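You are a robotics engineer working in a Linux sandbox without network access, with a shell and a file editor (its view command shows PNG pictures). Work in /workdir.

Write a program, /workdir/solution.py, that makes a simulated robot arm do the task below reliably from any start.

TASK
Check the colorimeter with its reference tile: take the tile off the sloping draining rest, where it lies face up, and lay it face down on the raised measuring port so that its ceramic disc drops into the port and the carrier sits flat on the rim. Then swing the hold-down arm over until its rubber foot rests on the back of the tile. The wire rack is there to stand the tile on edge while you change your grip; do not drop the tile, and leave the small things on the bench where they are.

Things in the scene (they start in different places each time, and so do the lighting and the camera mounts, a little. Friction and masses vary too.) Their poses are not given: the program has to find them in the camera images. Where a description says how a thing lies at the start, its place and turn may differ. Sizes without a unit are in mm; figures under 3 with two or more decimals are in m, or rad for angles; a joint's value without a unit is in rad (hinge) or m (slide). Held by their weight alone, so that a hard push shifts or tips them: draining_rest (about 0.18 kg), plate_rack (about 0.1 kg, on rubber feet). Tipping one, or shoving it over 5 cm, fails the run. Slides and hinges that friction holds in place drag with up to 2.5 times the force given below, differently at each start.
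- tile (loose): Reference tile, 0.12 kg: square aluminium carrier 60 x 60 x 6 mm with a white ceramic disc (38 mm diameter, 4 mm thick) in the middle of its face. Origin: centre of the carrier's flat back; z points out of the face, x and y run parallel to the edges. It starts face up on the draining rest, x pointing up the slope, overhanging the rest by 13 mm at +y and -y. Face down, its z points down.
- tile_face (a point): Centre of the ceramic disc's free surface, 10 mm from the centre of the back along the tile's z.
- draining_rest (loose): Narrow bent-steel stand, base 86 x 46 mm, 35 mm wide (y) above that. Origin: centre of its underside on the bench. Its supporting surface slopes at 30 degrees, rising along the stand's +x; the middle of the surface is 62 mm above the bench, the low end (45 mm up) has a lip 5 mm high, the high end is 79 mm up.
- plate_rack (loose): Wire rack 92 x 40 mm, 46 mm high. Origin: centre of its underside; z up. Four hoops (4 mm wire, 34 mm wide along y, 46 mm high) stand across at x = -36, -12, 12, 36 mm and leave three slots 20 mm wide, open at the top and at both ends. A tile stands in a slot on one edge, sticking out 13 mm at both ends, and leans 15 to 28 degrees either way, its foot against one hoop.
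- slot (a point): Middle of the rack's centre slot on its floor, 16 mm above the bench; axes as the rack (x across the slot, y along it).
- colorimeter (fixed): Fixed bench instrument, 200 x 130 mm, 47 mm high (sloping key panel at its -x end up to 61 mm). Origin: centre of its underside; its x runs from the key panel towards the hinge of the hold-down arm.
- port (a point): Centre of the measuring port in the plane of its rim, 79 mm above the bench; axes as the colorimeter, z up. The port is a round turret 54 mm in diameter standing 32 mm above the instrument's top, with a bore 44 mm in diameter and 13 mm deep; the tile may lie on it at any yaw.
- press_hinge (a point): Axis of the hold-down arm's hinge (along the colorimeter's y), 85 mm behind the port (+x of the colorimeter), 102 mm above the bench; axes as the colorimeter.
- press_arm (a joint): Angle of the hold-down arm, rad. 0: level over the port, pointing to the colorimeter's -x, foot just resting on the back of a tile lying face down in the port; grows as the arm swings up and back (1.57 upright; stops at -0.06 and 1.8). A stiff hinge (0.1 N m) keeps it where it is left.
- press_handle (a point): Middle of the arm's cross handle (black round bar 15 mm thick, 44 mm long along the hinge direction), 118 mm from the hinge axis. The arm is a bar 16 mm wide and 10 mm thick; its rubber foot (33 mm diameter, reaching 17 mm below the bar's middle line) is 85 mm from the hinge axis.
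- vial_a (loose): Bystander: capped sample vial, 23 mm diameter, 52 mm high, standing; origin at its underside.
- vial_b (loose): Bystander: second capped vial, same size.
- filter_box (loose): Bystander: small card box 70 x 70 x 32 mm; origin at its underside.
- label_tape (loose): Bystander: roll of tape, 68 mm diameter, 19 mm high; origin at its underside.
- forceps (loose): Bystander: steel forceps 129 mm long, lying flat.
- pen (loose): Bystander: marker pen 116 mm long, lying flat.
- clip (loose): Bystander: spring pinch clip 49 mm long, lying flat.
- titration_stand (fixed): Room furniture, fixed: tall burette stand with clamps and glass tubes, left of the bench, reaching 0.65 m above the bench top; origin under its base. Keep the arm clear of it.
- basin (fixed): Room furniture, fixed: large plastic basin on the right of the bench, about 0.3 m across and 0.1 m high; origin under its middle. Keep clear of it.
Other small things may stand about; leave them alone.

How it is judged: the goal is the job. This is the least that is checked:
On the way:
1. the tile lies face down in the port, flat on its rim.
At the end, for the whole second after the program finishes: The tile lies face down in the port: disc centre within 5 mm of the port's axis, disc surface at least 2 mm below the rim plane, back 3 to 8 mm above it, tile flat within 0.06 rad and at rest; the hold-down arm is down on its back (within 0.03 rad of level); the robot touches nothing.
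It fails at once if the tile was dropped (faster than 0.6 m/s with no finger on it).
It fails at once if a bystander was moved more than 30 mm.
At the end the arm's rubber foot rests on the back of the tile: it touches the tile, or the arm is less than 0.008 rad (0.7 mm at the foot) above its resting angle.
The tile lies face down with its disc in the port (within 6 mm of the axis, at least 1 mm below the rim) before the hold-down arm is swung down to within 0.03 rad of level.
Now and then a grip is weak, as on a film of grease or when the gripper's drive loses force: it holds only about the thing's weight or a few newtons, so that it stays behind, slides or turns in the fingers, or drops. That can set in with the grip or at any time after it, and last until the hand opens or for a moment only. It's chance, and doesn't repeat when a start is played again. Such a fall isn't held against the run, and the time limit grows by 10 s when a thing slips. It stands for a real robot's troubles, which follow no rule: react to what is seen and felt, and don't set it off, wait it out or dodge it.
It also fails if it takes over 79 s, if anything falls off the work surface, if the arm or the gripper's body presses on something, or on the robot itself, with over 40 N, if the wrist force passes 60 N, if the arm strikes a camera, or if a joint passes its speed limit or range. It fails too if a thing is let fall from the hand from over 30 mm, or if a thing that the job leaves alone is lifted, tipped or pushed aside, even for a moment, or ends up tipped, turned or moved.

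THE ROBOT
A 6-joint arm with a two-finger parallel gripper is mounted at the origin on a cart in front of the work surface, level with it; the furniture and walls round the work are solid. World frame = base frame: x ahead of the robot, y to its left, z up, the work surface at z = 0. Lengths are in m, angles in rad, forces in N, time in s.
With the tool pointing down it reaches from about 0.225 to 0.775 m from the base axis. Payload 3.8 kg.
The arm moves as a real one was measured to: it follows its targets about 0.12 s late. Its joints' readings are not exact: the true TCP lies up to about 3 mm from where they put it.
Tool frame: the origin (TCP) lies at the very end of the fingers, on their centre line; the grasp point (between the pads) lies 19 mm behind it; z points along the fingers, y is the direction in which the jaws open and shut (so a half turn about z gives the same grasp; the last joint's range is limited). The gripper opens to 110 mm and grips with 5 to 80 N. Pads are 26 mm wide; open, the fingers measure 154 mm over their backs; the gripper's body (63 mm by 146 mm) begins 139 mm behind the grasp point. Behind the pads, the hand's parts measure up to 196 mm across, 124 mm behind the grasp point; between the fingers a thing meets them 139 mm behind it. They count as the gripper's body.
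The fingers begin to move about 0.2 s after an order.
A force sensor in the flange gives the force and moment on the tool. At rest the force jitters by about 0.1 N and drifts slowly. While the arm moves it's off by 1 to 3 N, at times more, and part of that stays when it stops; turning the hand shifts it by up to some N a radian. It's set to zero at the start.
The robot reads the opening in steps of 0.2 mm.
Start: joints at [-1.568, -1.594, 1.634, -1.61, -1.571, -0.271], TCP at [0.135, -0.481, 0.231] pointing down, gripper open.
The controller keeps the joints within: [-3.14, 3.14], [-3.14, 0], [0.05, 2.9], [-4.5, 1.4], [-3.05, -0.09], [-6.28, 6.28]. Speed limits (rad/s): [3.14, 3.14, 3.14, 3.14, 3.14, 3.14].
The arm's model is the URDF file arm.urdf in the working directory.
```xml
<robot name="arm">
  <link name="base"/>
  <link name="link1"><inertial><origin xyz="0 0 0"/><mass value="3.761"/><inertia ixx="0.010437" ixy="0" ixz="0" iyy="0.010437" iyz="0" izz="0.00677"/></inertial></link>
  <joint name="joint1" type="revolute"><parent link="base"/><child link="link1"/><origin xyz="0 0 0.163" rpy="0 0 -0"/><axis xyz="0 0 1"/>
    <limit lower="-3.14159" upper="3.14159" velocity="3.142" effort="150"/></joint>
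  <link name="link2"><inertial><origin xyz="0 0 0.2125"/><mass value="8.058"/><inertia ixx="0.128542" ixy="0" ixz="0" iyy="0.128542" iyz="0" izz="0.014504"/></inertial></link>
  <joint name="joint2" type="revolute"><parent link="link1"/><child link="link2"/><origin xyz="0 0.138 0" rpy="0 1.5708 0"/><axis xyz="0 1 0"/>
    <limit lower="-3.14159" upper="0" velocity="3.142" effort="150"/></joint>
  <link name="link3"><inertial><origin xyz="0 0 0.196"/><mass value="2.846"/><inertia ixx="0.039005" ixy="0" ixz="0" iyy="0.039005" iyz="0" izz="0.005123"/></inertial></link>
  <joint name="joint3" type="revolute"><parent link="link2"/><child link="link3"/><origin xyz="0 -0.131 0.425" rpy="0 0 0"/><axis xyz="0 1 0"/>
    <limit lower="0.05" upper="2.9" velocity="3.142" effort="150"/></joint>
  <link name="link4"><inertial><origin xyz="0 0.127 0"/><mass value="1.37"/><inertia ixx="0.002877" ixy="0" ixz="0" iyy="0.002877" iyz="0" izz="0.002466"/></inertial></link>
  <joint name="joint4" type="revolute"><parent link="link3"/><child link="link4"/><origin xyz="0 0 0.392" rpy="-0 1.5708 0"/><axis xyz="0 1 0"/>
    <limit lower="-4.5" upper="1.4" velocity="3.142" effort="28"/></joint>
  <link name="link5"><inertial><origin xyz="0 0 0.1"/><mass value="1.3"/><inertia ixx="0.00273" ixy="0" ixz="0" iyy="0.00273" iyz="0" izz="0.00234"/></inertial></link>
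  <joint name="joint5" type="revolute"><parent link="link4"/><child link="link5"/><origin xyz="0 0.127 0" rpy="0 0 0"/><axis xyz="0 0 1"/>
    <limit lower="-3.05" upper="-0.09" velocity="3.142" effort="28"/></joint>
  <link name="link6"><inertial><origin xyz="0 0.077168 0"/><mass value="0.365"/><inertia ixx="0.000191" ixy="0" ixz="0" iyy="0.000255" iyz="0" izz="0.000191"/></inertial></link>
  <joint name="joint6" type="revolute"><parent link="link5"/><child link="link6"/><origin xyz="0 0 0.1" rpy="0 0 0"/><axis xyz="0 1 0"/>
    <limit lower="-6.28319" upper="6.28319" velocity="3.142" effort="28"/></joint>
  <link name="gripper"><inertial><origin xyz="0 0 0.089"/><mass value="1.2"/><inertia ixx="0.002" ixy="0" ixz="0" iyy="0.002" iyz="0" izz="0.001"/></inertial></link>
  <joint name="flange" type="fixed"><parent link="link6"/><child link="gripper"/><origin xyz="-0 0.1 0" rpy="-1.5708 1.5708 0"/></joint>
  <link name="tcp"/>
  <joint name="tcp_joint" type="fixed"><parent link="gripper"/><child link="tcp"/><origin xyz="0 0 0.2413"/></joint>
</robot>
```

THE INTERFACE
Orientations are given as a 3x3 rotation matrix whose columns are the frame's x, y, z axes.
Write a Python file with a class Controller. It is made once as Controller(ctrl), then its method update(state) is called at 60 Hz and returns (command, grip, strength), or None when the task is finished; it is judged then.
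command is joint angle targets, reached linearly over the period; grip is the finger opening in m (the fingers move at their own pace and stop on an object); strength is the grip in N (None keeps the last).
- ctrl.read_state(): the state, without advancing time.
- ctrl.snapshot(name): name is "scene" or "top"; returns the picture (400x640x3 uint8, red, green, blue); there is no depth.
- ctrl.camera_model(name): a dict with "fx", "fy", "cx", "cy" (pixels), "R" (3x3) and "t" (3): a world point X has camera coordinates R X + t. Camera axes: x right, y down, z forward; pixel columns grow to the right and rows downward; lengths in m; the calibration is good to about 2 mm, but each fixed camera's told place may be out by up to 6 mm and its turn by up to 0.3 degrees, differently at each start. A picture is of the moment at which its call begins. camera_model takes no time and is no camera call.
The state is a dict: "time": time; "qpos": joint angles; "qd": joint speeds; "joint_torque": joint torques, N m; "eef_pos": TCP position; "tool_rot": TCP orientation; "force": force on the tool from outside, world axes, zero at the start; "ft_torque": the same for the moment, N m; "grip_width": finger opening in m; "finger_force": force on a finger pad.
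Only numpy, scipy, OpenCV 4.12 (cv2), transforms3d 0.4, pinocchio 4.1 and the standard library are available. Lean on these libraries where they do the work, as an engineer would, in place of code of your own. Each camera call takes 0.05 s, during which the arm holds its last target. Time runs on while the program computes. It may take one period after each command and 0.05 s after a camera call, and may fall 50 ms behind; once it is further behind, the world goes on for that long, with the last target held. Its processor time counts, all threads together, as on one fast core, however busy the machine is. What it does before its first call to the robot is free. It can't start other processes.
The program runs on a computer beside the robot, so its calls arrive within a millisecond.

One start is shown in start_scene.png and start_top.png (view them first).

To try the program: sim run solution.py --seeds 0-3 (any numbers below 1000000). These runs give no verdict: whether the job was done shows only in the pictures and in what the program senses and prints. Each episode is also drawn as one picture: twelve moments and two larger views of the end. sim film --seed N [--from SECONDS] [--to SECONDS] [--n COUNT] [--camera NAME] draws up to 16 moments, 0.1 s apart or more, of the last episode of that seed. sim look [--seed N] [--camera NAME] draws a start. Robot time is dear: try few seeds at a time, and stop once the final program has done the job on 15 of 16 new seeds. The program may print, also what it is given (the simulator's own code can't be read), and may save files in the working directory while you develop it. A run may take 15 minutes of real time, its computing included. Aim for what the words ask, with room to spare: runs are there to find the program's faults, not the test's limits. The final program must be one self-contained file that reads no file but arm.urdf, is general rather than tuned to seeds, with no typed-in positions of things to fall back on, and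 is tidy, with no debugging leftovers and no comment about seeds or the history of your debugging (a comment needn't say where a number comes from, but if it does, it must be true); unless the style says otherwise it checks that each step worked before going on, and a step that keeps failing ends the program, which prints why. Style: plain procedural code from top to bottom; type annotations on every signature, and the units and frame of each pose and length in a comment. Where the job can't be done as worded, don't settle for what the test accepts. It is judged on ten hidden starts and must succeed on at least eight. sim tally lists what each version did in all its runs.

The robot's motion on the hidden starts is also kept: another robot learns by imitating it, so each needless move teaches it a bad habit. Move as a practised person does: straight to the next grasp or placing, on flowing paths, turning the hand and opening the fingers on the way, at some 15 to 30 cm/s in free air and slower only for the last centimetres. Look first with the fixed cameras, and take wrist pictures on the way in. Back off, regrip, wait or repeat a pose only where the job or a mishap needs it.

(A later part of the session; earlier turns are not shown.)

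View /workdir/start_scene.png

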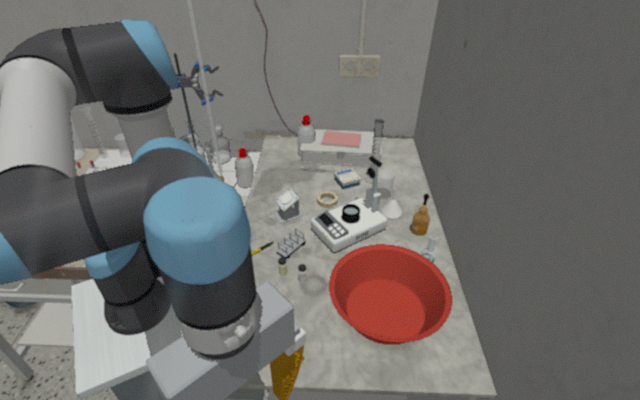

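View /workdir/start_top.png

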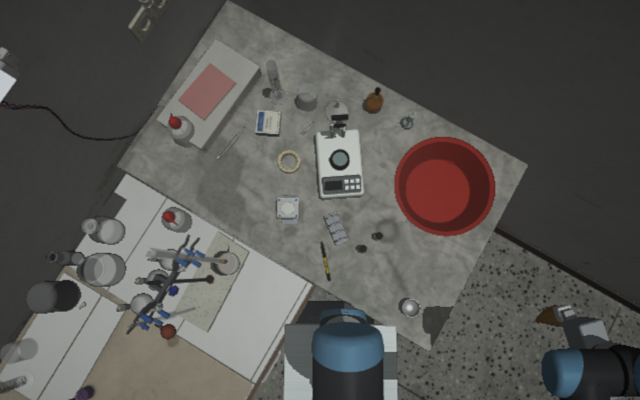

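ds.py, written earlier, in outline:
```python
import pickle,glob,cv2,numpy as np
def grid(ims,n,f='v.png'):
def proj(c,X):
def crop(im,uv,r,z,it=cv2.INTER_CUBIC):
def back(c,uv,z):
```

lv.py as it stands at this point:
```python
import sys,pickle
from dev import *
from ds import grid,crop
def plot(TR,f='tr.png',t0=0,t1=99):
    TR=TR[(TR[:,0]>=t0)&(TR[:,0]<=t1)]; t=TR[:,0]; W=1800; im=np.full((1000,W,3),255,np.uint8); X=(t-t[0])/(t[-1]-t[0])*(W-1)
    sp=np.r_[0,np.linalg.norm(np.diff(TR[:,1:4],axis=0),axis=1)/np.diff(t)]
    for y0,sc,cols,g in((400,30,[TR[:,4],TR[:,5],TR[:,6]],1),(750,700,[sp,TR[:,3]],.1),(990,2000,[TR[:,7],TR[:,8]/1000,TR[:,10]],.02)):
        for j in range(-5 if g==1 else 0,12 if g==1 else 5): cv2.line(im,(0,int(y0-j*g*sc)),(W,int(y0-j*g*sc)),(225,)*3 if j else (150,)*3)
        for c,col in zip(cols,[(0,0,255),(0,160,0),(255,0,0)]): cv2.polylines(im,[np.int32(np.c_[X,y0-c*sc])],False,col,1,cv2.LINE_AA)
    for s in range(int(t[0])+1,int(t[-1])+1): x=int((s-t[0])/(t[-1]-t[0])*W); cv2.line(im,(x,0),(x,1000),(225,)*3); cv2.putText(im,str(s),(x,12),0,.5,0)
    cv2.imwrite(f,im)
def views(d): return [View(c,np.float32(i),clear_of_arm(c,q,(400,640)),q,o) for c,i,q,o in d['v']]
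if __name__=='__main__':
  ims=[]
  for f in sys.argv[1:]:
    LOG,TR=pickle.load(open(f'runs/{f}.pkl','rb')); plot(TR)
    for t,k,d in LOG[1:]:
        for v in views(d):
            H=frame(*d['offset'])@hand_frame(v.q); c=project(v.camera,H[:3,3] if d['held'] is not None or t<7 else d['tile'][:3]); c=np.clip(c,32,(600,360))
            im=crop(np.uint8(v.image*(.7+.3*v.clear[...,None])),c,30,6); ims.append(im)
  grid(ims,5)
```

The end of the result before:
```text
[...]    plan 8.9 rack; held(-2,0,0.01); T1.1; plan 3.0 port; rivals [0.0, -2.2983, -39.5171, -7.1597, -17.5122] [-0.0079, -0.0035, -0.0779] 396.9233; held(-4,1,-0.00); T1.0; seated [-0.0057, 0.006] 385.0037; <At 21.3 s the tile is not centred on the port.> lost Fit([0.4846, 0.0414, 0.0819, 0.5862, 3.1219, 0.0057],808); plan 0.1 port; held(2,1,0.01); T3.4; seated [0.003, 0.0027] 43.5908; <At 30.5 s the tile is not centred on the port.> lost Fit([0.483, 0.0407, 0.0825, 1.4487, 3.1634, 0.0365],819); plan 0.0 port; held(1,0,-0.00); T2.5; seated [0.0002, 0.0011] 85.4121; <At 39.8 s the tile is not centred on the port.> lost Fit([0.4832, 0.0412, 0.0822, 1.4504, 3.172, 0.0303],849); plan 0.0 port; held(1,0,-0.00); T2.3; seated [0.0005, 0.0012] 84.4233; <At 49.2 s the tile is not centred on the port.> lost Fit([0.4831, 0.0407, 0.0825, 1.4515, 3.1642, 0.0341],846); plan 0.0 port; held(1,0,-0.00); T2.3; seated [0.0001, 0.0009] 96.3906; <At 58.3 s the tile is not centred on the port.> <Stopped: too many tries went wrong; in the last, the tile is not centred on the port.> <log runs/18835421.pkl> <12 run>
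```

```bash
cd /workdir; cat > lv2.py <<'E'
from lv import *
ims=[]
for f in sys.argv[1:]:
    LOG,TR=pickle.load(open(f'runs/{f}.pkl','rb')); plot(TR,f'tr{len(ims)>0:d}.png')
    for t,k,d in LOG[2:]:
        for v in views(d)[-2:]:
            H=hand_frame(v.q); im=crop(np.uint8(v.image*(.7+.3*v.clear[...,None])),project(v.camera,H[:3,3] if d['held'] is not None else d['tile'][:3]),30,5); cv2.putText(im,f'{t:.1f}',(5,20),0,.7,(255,255,0),2); ims.append(im)
grid(ims,6)
E
python lv2.py 18776802 18835421; python - <<'E'
from lv import *
ims=[]
for f in('18605455','18605562','18776802'):
    LOG,TR=pickle.load(open(f'runs/{f}.pkl','rb')); V=views(LOG[0][2])
    ims+=[cv2.resize(np.uint8(V[0].image[90:290,200:400]),None,fx=3,fy=3,interpolation=2),cv2.resize(np.uint8(V[1].image[120:320,220:420]),None,fx=3,fy=3,interpolation=2)]
grid(ims,2,'v2.png')
E
grep -A28 'seed 29' r1.txt | cut -c1-200
```

View /workdir/v.png

View /workdir/v2.png

View /workdir/tr0.png

```text
seed 29: ran (32.1 s, 8.97 s of it while the program computed)
  peaks (forces smoothed over 0.04 s; joint_speed as a share of its limit): {'wrist_N': 9.42, 'joint_speed': 0.61}
  printed:
    0.00 survey [0.5654, -0.056, -0.0842] [0.5342, 0.2428, 1.4704] [0.4576, 0.0676, -0.0583] [0.3203, 0.3255] 1.7111
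    0.00 plan 10.4929 [0.5341, 0.2413, 0.0646, 1.4704, 0.6283] [0.4567, 0.0677, 0.046, -0.0583, -1.7628] rack
    4.73 calibrated [-0.0001, -0.0017, 0.0022] [0.5661, -0.0509, -0.0842] [0.5348, 0.2487, 1.4704] [0.458, 0.0731, -0.0583]
    4.93 rack again [-0.0001, -0.0013, -0.0037] 1735.4302
    5.83 closed 0.0581 24.6145
    8.40 nudges Fit([-0.0006, -0.0001, -1.1427],4) -37.2046
    8.87 rivals [0.0, -58.5903, -90.7717, -68.9023, -59.3801] [-0.0066, -0.031, 0.6735] 92.0461
    8.87 held [-0.0007, 0.0, -0.0001, 0.0, 0.0094] [0.0004, -0.0001, 0.0023]
    11.12 touch the rack's floor True 0.0224
    At 11.1 s the tile was stopped short of the rack's floor.
    11.12 plan 3.2076 [0.46, 0.0716, 0.0688, -0.0583, -0.4749] [0.457, 0.0718, 0.046, -0.062, -1.7628] rack
    12.38 nudges Fit([0.0003, 0.0009, -1.1454],-64) -54.7822
    12.84 rivals [0.0, -250.2686, -169.7705, -250.7026, -122.6738] [-0.0018, -0.034, -0.6488] 181.3032
    12.84 held [-0.0018, 0.0, -0.034, 0.0, -0.6488] [0.0015, 0.0008, 0.001]
    15.78 touch the rack's floor True 0.0272
    At 15.8 s the tile was stopped short of the rack's floor.
    15.78 plan 1.0025 [0.4676, 0.0711, 0.1063, -0.062, 0.1807] [0.457, 0.0718, 0.046, -0.062, -1.7628] rack
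    17.09 nudges Fit([-0.0022, -0.0345, -1.7904],-143) -223.6343
    17.61 rivals [0.0, -304.2915, -310.2065, -329.1079, -276.3696] [0.0196, -0.0154, -0.5684] 182.5898
    17.61 held [0.0196, 0.0, -0.0154, 0.0, -0.5684] [0.0011, 0.0015, 0.0016]
    19.81 touch the rack's floor True 0.018
    At 19.8 s the tile was stopped short of the rack's floor.
    19.81 plan 0.6438 [0.4791, 0.0704, 0.1123, -0.0621, 0.7303] [0.5661, -0.0509, 0.082, -0.0842, -3.1416] port
    22.07 nudges Fit([0.0149, -0.0495, -2.3555],507) -11.1685
    22.49 rivals [0.0, -49.8433, -29.0049, 1.2397, 15.5342] [-0.0002, 0.0078, -0.2981] 559.9521
    22.49 held [-0.0022, 0.0, -0.0, 0.0, 0.0044] [0.0014, 0.0026, -0.0]
--
seed 29 drawn, picture: /workdir/pics/film_42_29.png
seed 30 drawn, picture: /workdir/pics/film_42_30.png
seed 31 drawn, picture: /workdir/pics/film_42_31.png
12 run
```

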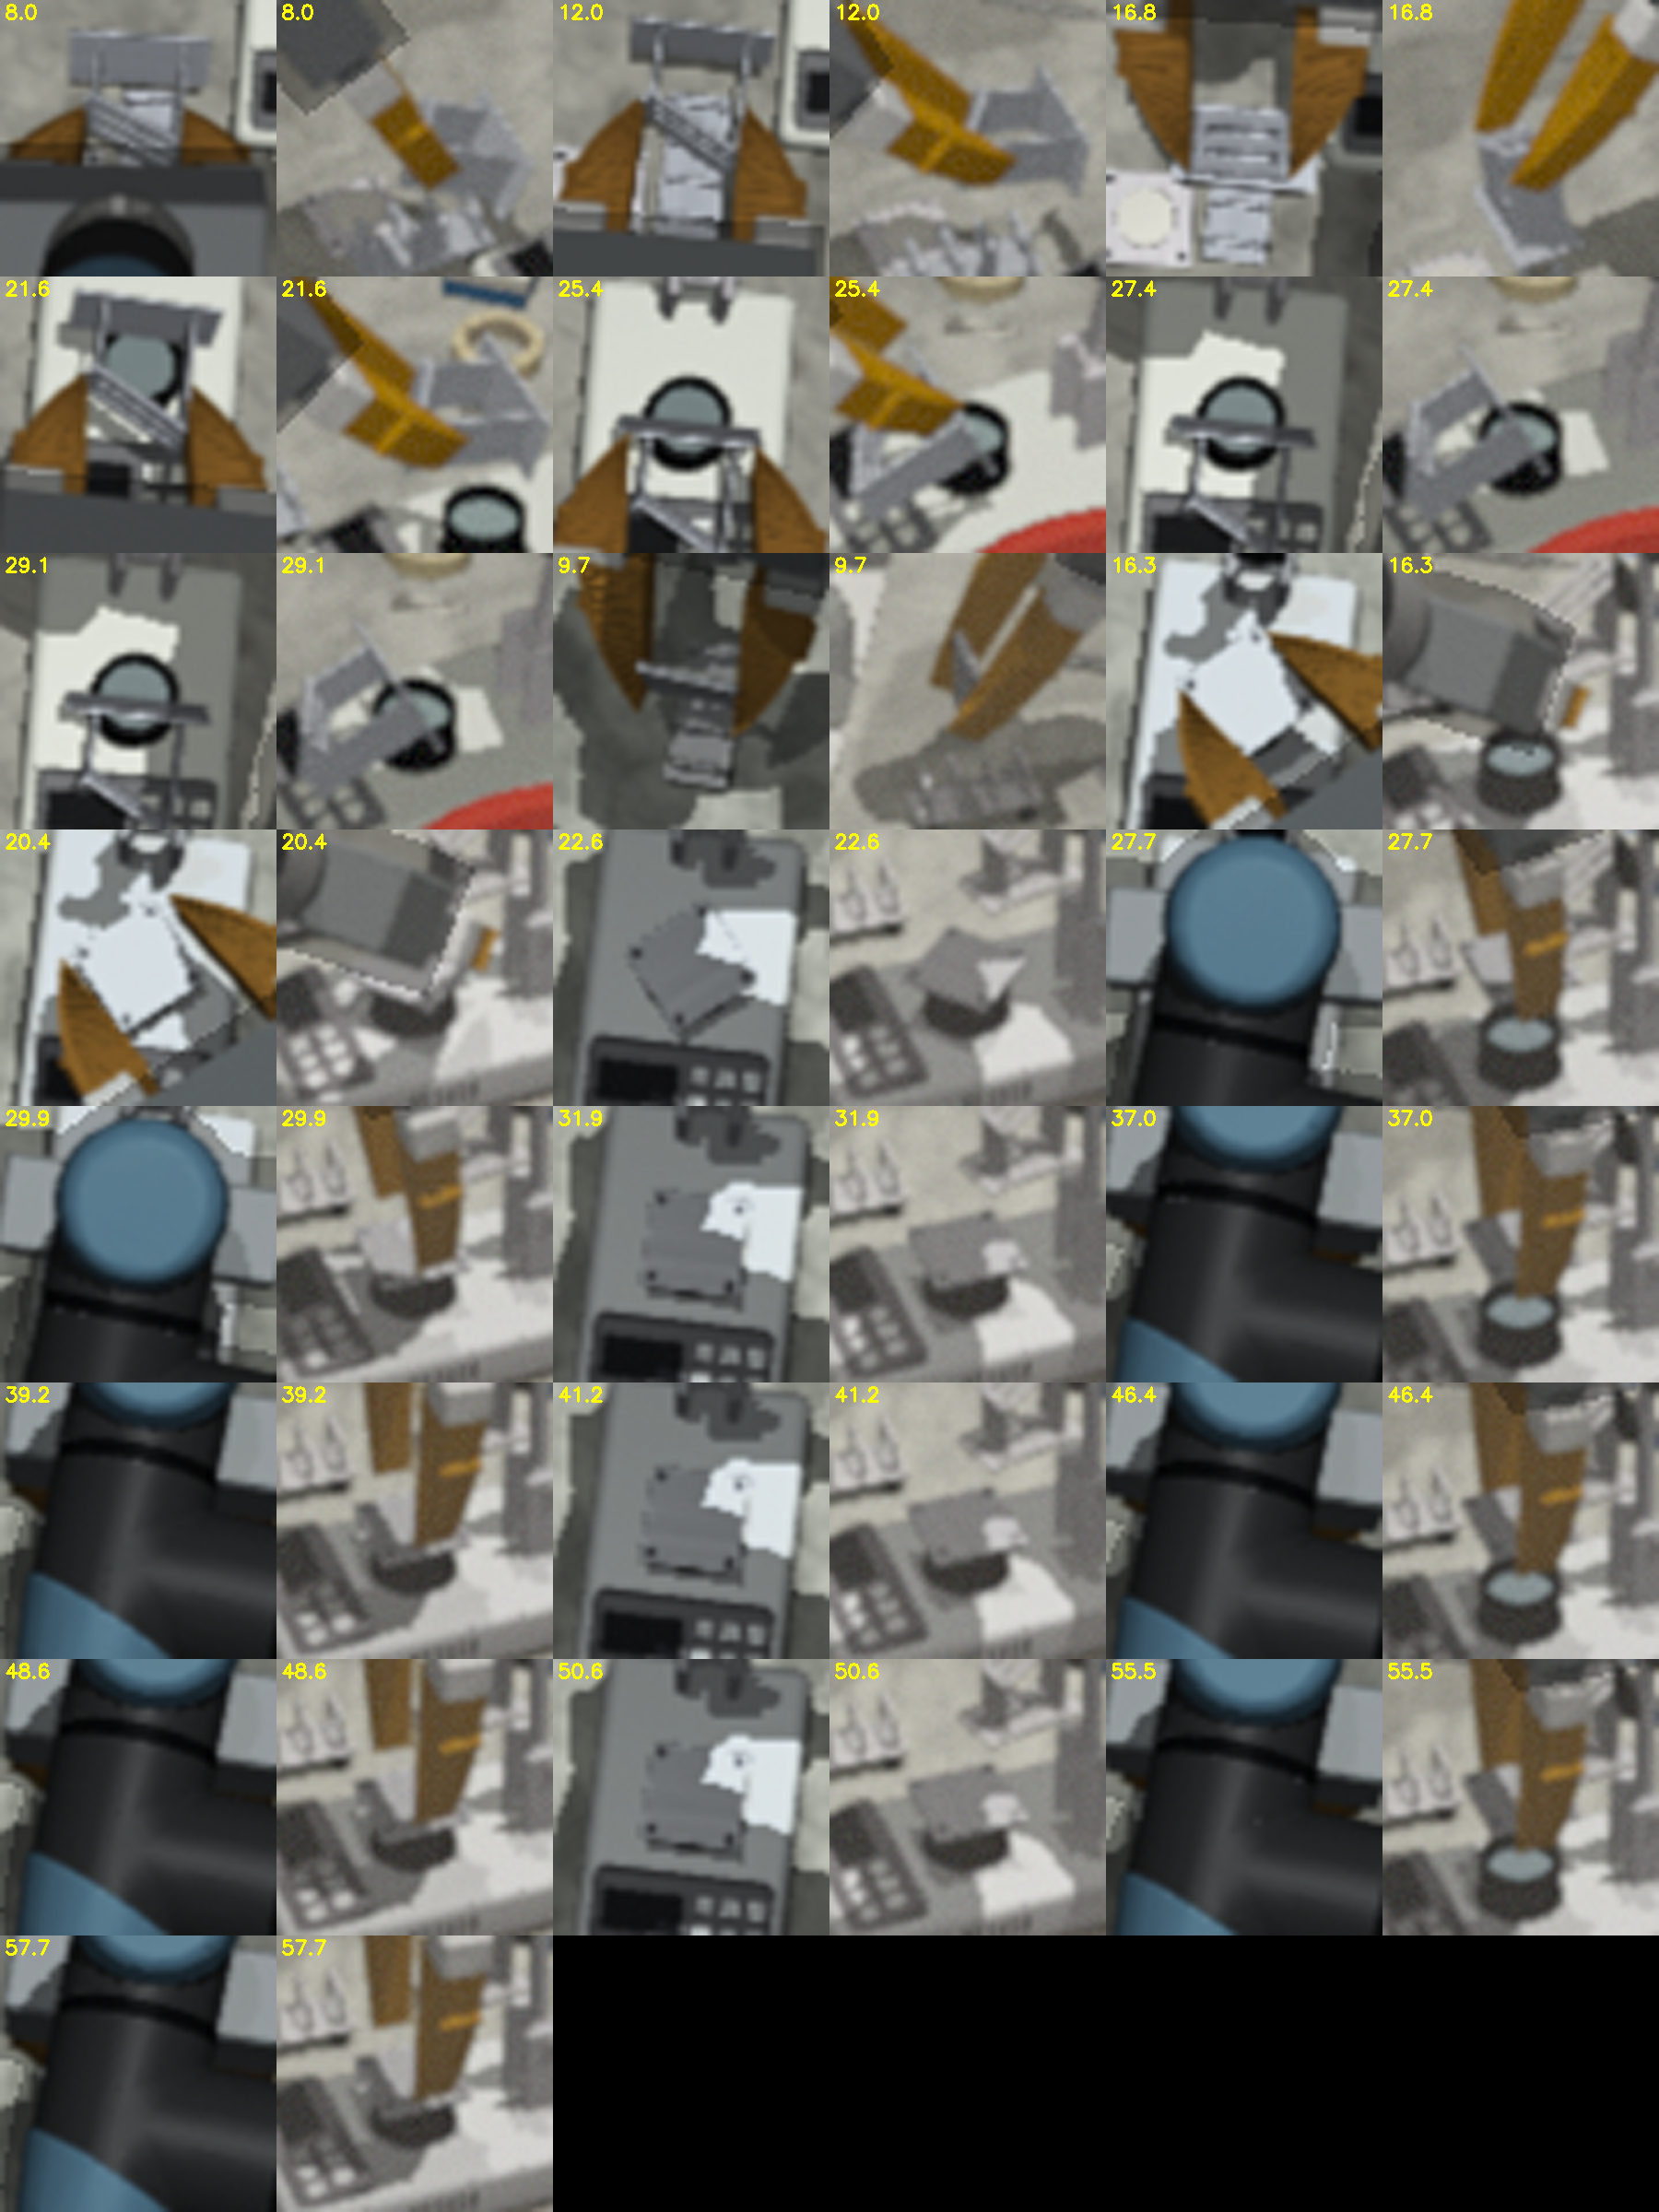

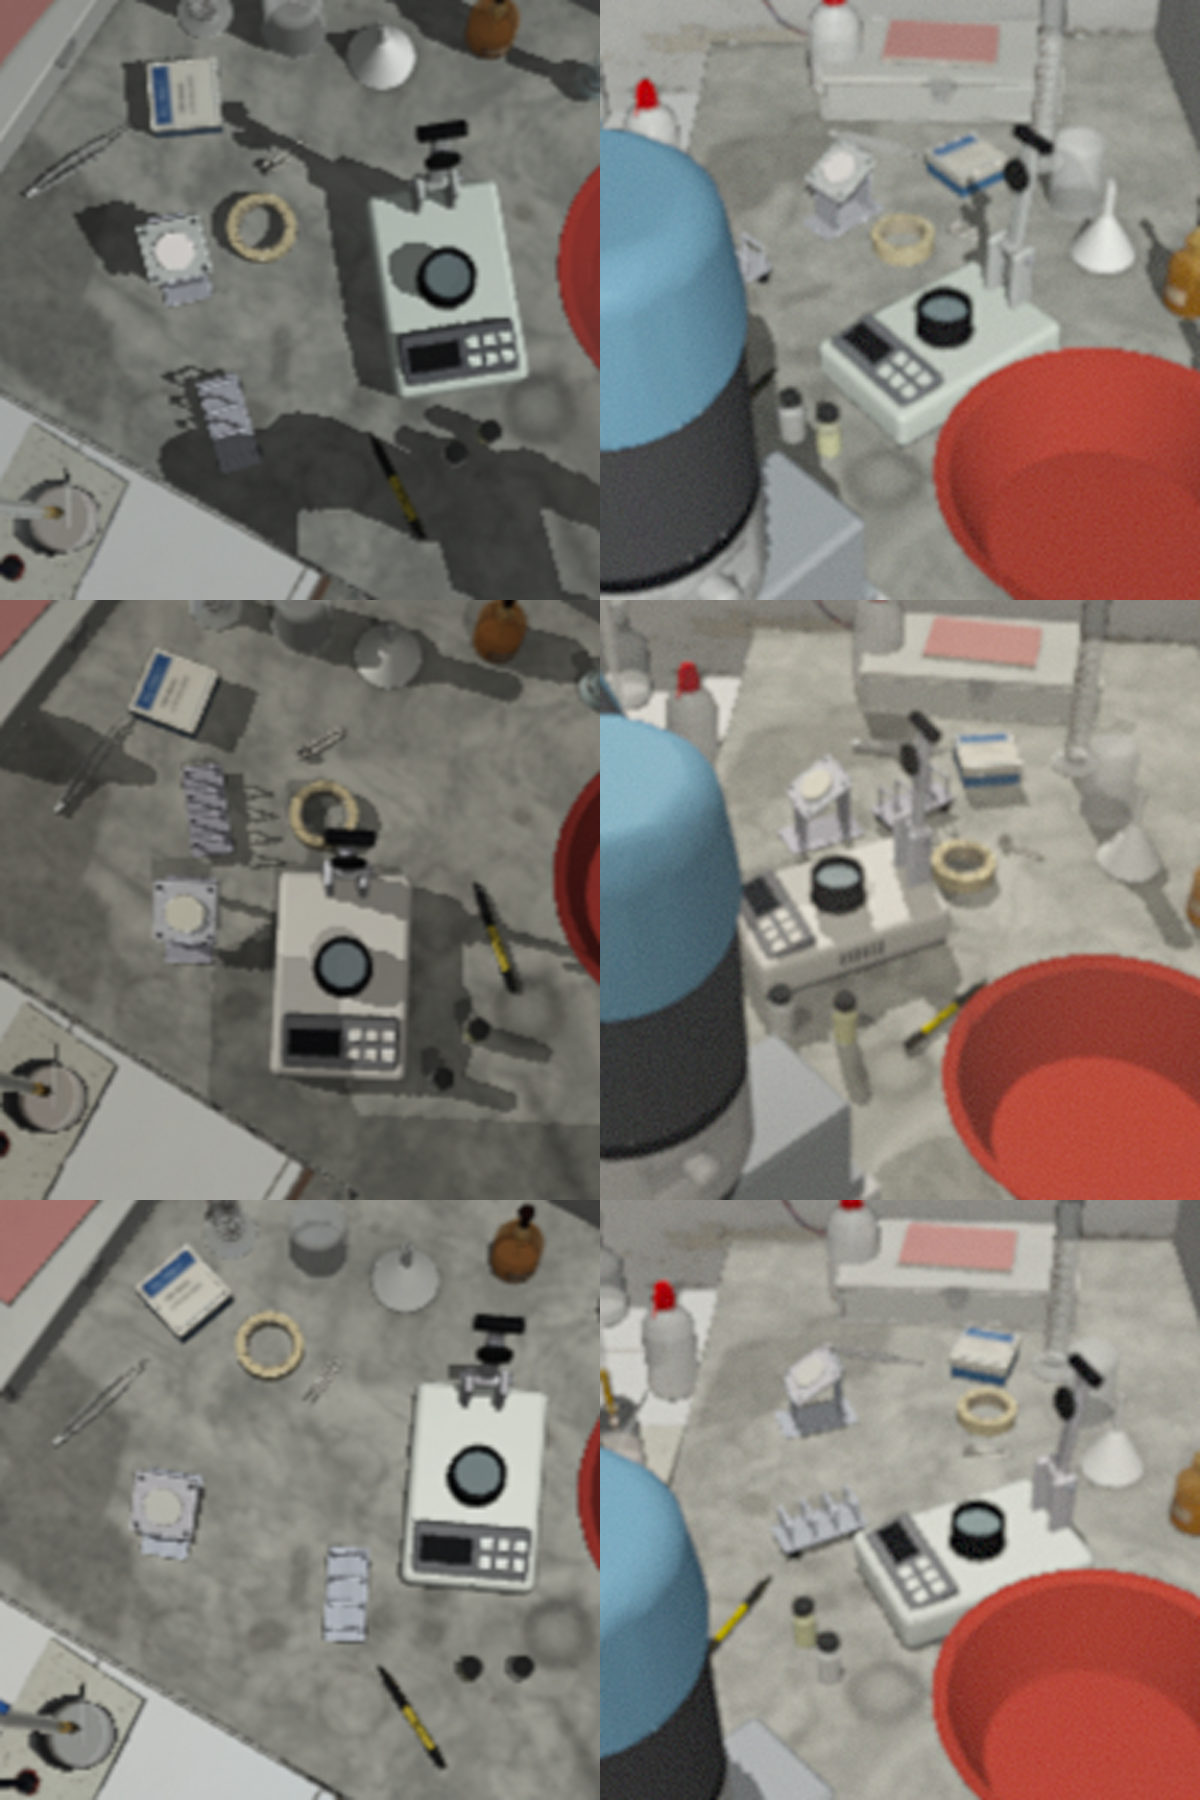

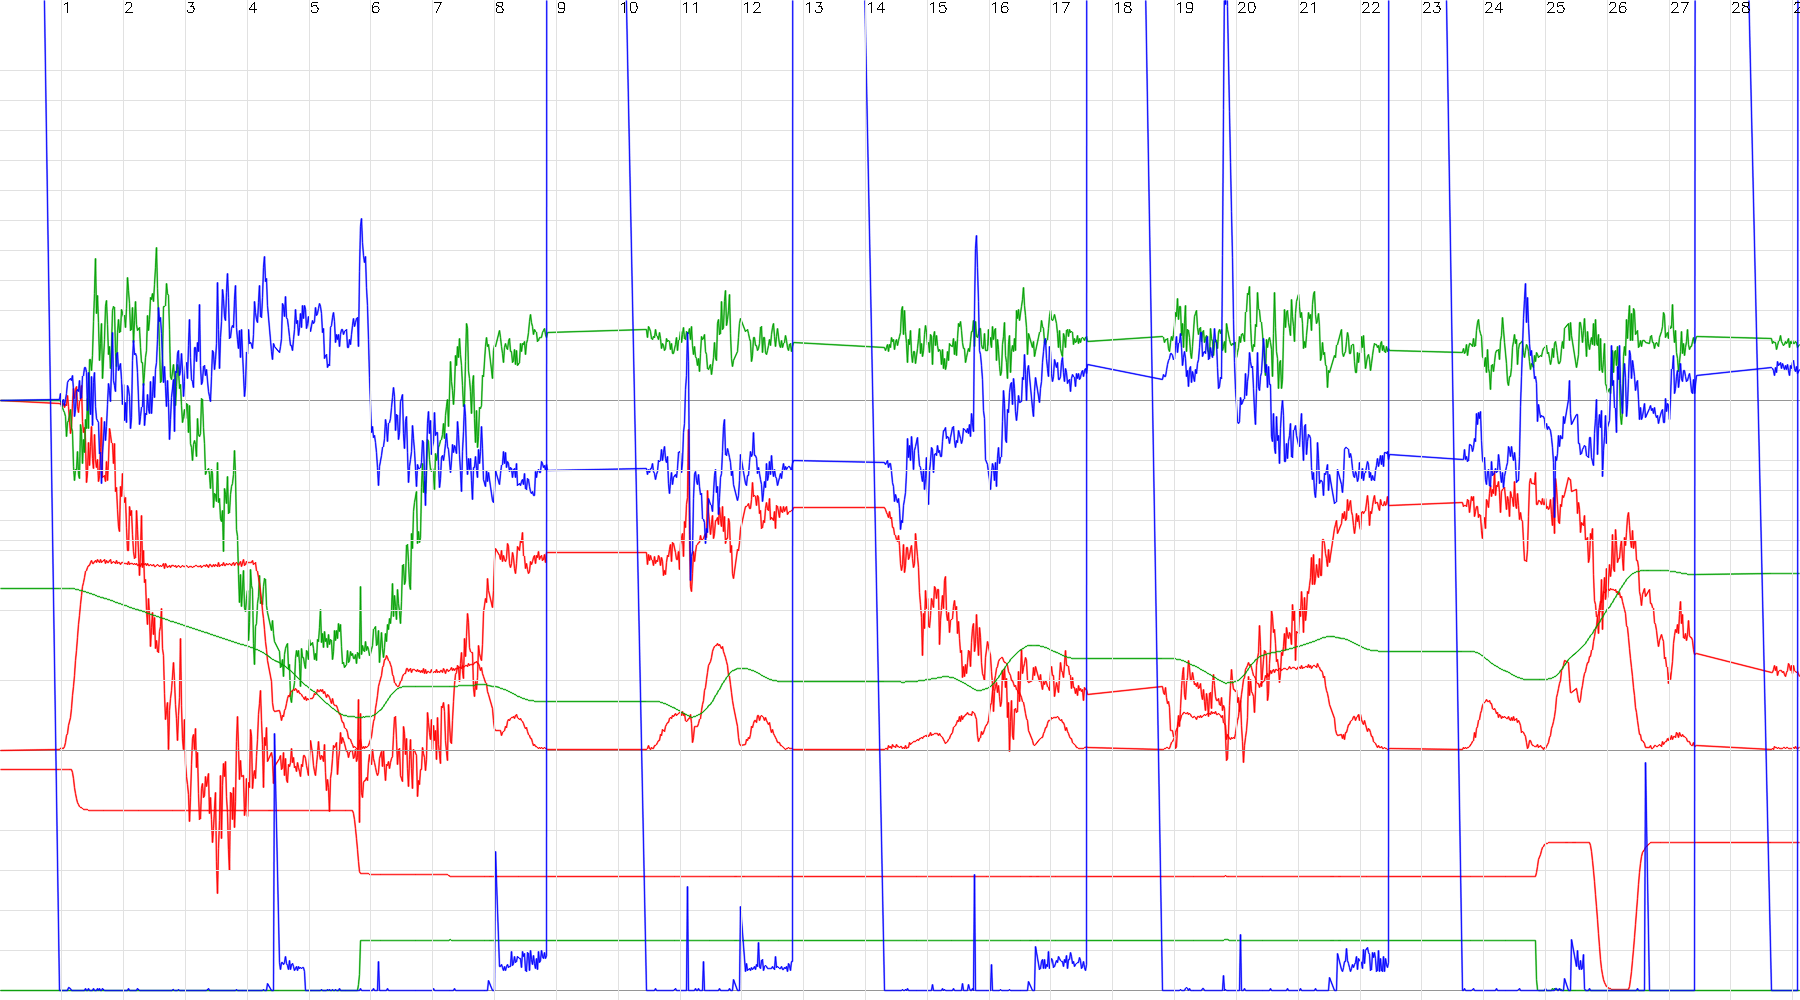

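```bash
cd /workdir; mkdir -p starts bad; mv runs/18776802.pkl bad/; cat > probe2.py <<'E'
import numpy as np, pickle, time
class Controller:
    def __init__(s, ctrl): s.c=ctrl
    def update(s, st):
        v=[(s.c.camera_model(n),s.c.snapshot(n),st['qpos'],.11) for n in("top","scene")]
        pickle.dump(v,open(f'starts/s{int(time.time()*1000)%10**8}.pkl','wb'))
E
sim run probe2.py --seeds 100-135 | tail -1; python - <<'E'
import pickle,glob
from ds import DS
for k,d in DS.items(): pickle.dump([(d[n+'_cam'],d[n],(d.get('st') or d['top_st'])['qpos'],.11) for n in('top','scene')],open(f'starts/a{k:02d}.pkl','wb'))
for f in glob.glob('runs/18[6-8]*.pkl')+glob.glob('bad/*'): pickle.dump(pickle.load(open(f,'rb'))[0][0][2]['v'],open('starts/b'+f.split('/')[1],'wb'))
E
ls starts | wc -l
cat > t8.py <<'E'
import sys,glob,pickle
from multiprocessing import Pool
import dev
from dev import *
from ds import grid,crop
N={}
def nt(k,*a): N[k]=a
dev.note=nt
class C:
    def __init__(s,v): s.v=dict(zip(('top','scene'),v))
    def camera_model(s,n): return s.v[n][0]
    def snapshot(s,n): return s.v[n][1]
    def read_state(s): return dict(qpos=s.v['top'][2],grip_width=.11)
def one(f):
    v=pickle.load(open(f,'rb')); r=Run(C(v),{},None,None); N.clear(); t=time.time(); err=''
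    try: survey(r)
    except Failure as e: err=str(e)
    t=time.time()-t; ims=[]
    rack=N['rack'][0].x; rest=N['rest'][0].x
    for P,sh,z in((rest,rest_shape,.05),(rack,rack_shape,.02)):
        for V,raw in zip(first_views(r),v):
            c=project(V.camera,np.r_[P[:2],z]); im=cv2.normalize(crop(raw[1],c,26,3),None,0,255,cv2.NORM_MINMAX); o=np.array([int(c[0])-25,int(c[1])-25])
            pts=apply(frame(*P[:2],0,P[2]),[(a,b,.003 if z>.03 else .016) for a,b in((-.045,-.022),(.045,-.022),(.045,.022),(-.045,.022))])
            for p in project(V.camera,pts): cv2.circle(im,tuple(np.int32((p-o+.5)*3).tolist()),1,(0,255,0),-1)
            ims.append(im)
    cv2.putText(ims[0],f[7:-4][-5:],(2,12),0,.45,(255,255,0))
    J=sorted(N['rest'][1],key=evidence_of)[::-1]; oth=[j.evidence for j in J if abs(nearest_turn(j.x[2]-J[0].x[2],0))>.5 or np.linalg.norm(j.x[:2]-J[0].x[:2])>.01]
    return f"{f[7:-4][-5:]} port {[int(a.evidence) for a in N['port']]} press {N['press'][0].evidence:.0f} {r.press_angle:.2f} rest {np.degrees(nearest_turn(rest[2],0)):.0f} {J[0].evidence:.0f}/{max(oth+[0]):.0f} rack {rack[:2].round(3)} {np.degrees(rack[2]):.0f} {N['rack'][0].evidence:.0f} {dev._f(N['rack'][2:])} stand {None if r.stand is None else r.stand.round(3)} {t:.1f} {err}",ims
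if __name__=='__main__':
    F=sorted(glob.glob('starts/*')); R=Pool(4).map(one,F)
    for s,_ in R: print(s)
    ims=[i for _,a in R for i in a]; grid(ims[:132],12); grid(ims[132:],12,'v2.png')
E
OMP_NUM_THREADS=1 python t8.py
```

```text
36 run
64
multiprocessing.pool.RemoteTraceback: 
"""
Traceback (most recent call last):
  File "/workdir/t8.py", line 19, in one
    rack=N['rack'][0].x; rest=N['rest'][0].x
         ~^^^^^^^^
KeyError: 'rack'
"""

The above exception was the direct cause of the following exception:

Traceback (most recent call last):
  File "/workdir/t8.py", line 30, in <module>
    F=sorted(glob.glob('starts/*')); R=Pool(4).map(one,F)
                                       ~~~~~~~~~~~^^^^^^^
KeyError: 'rack'
```

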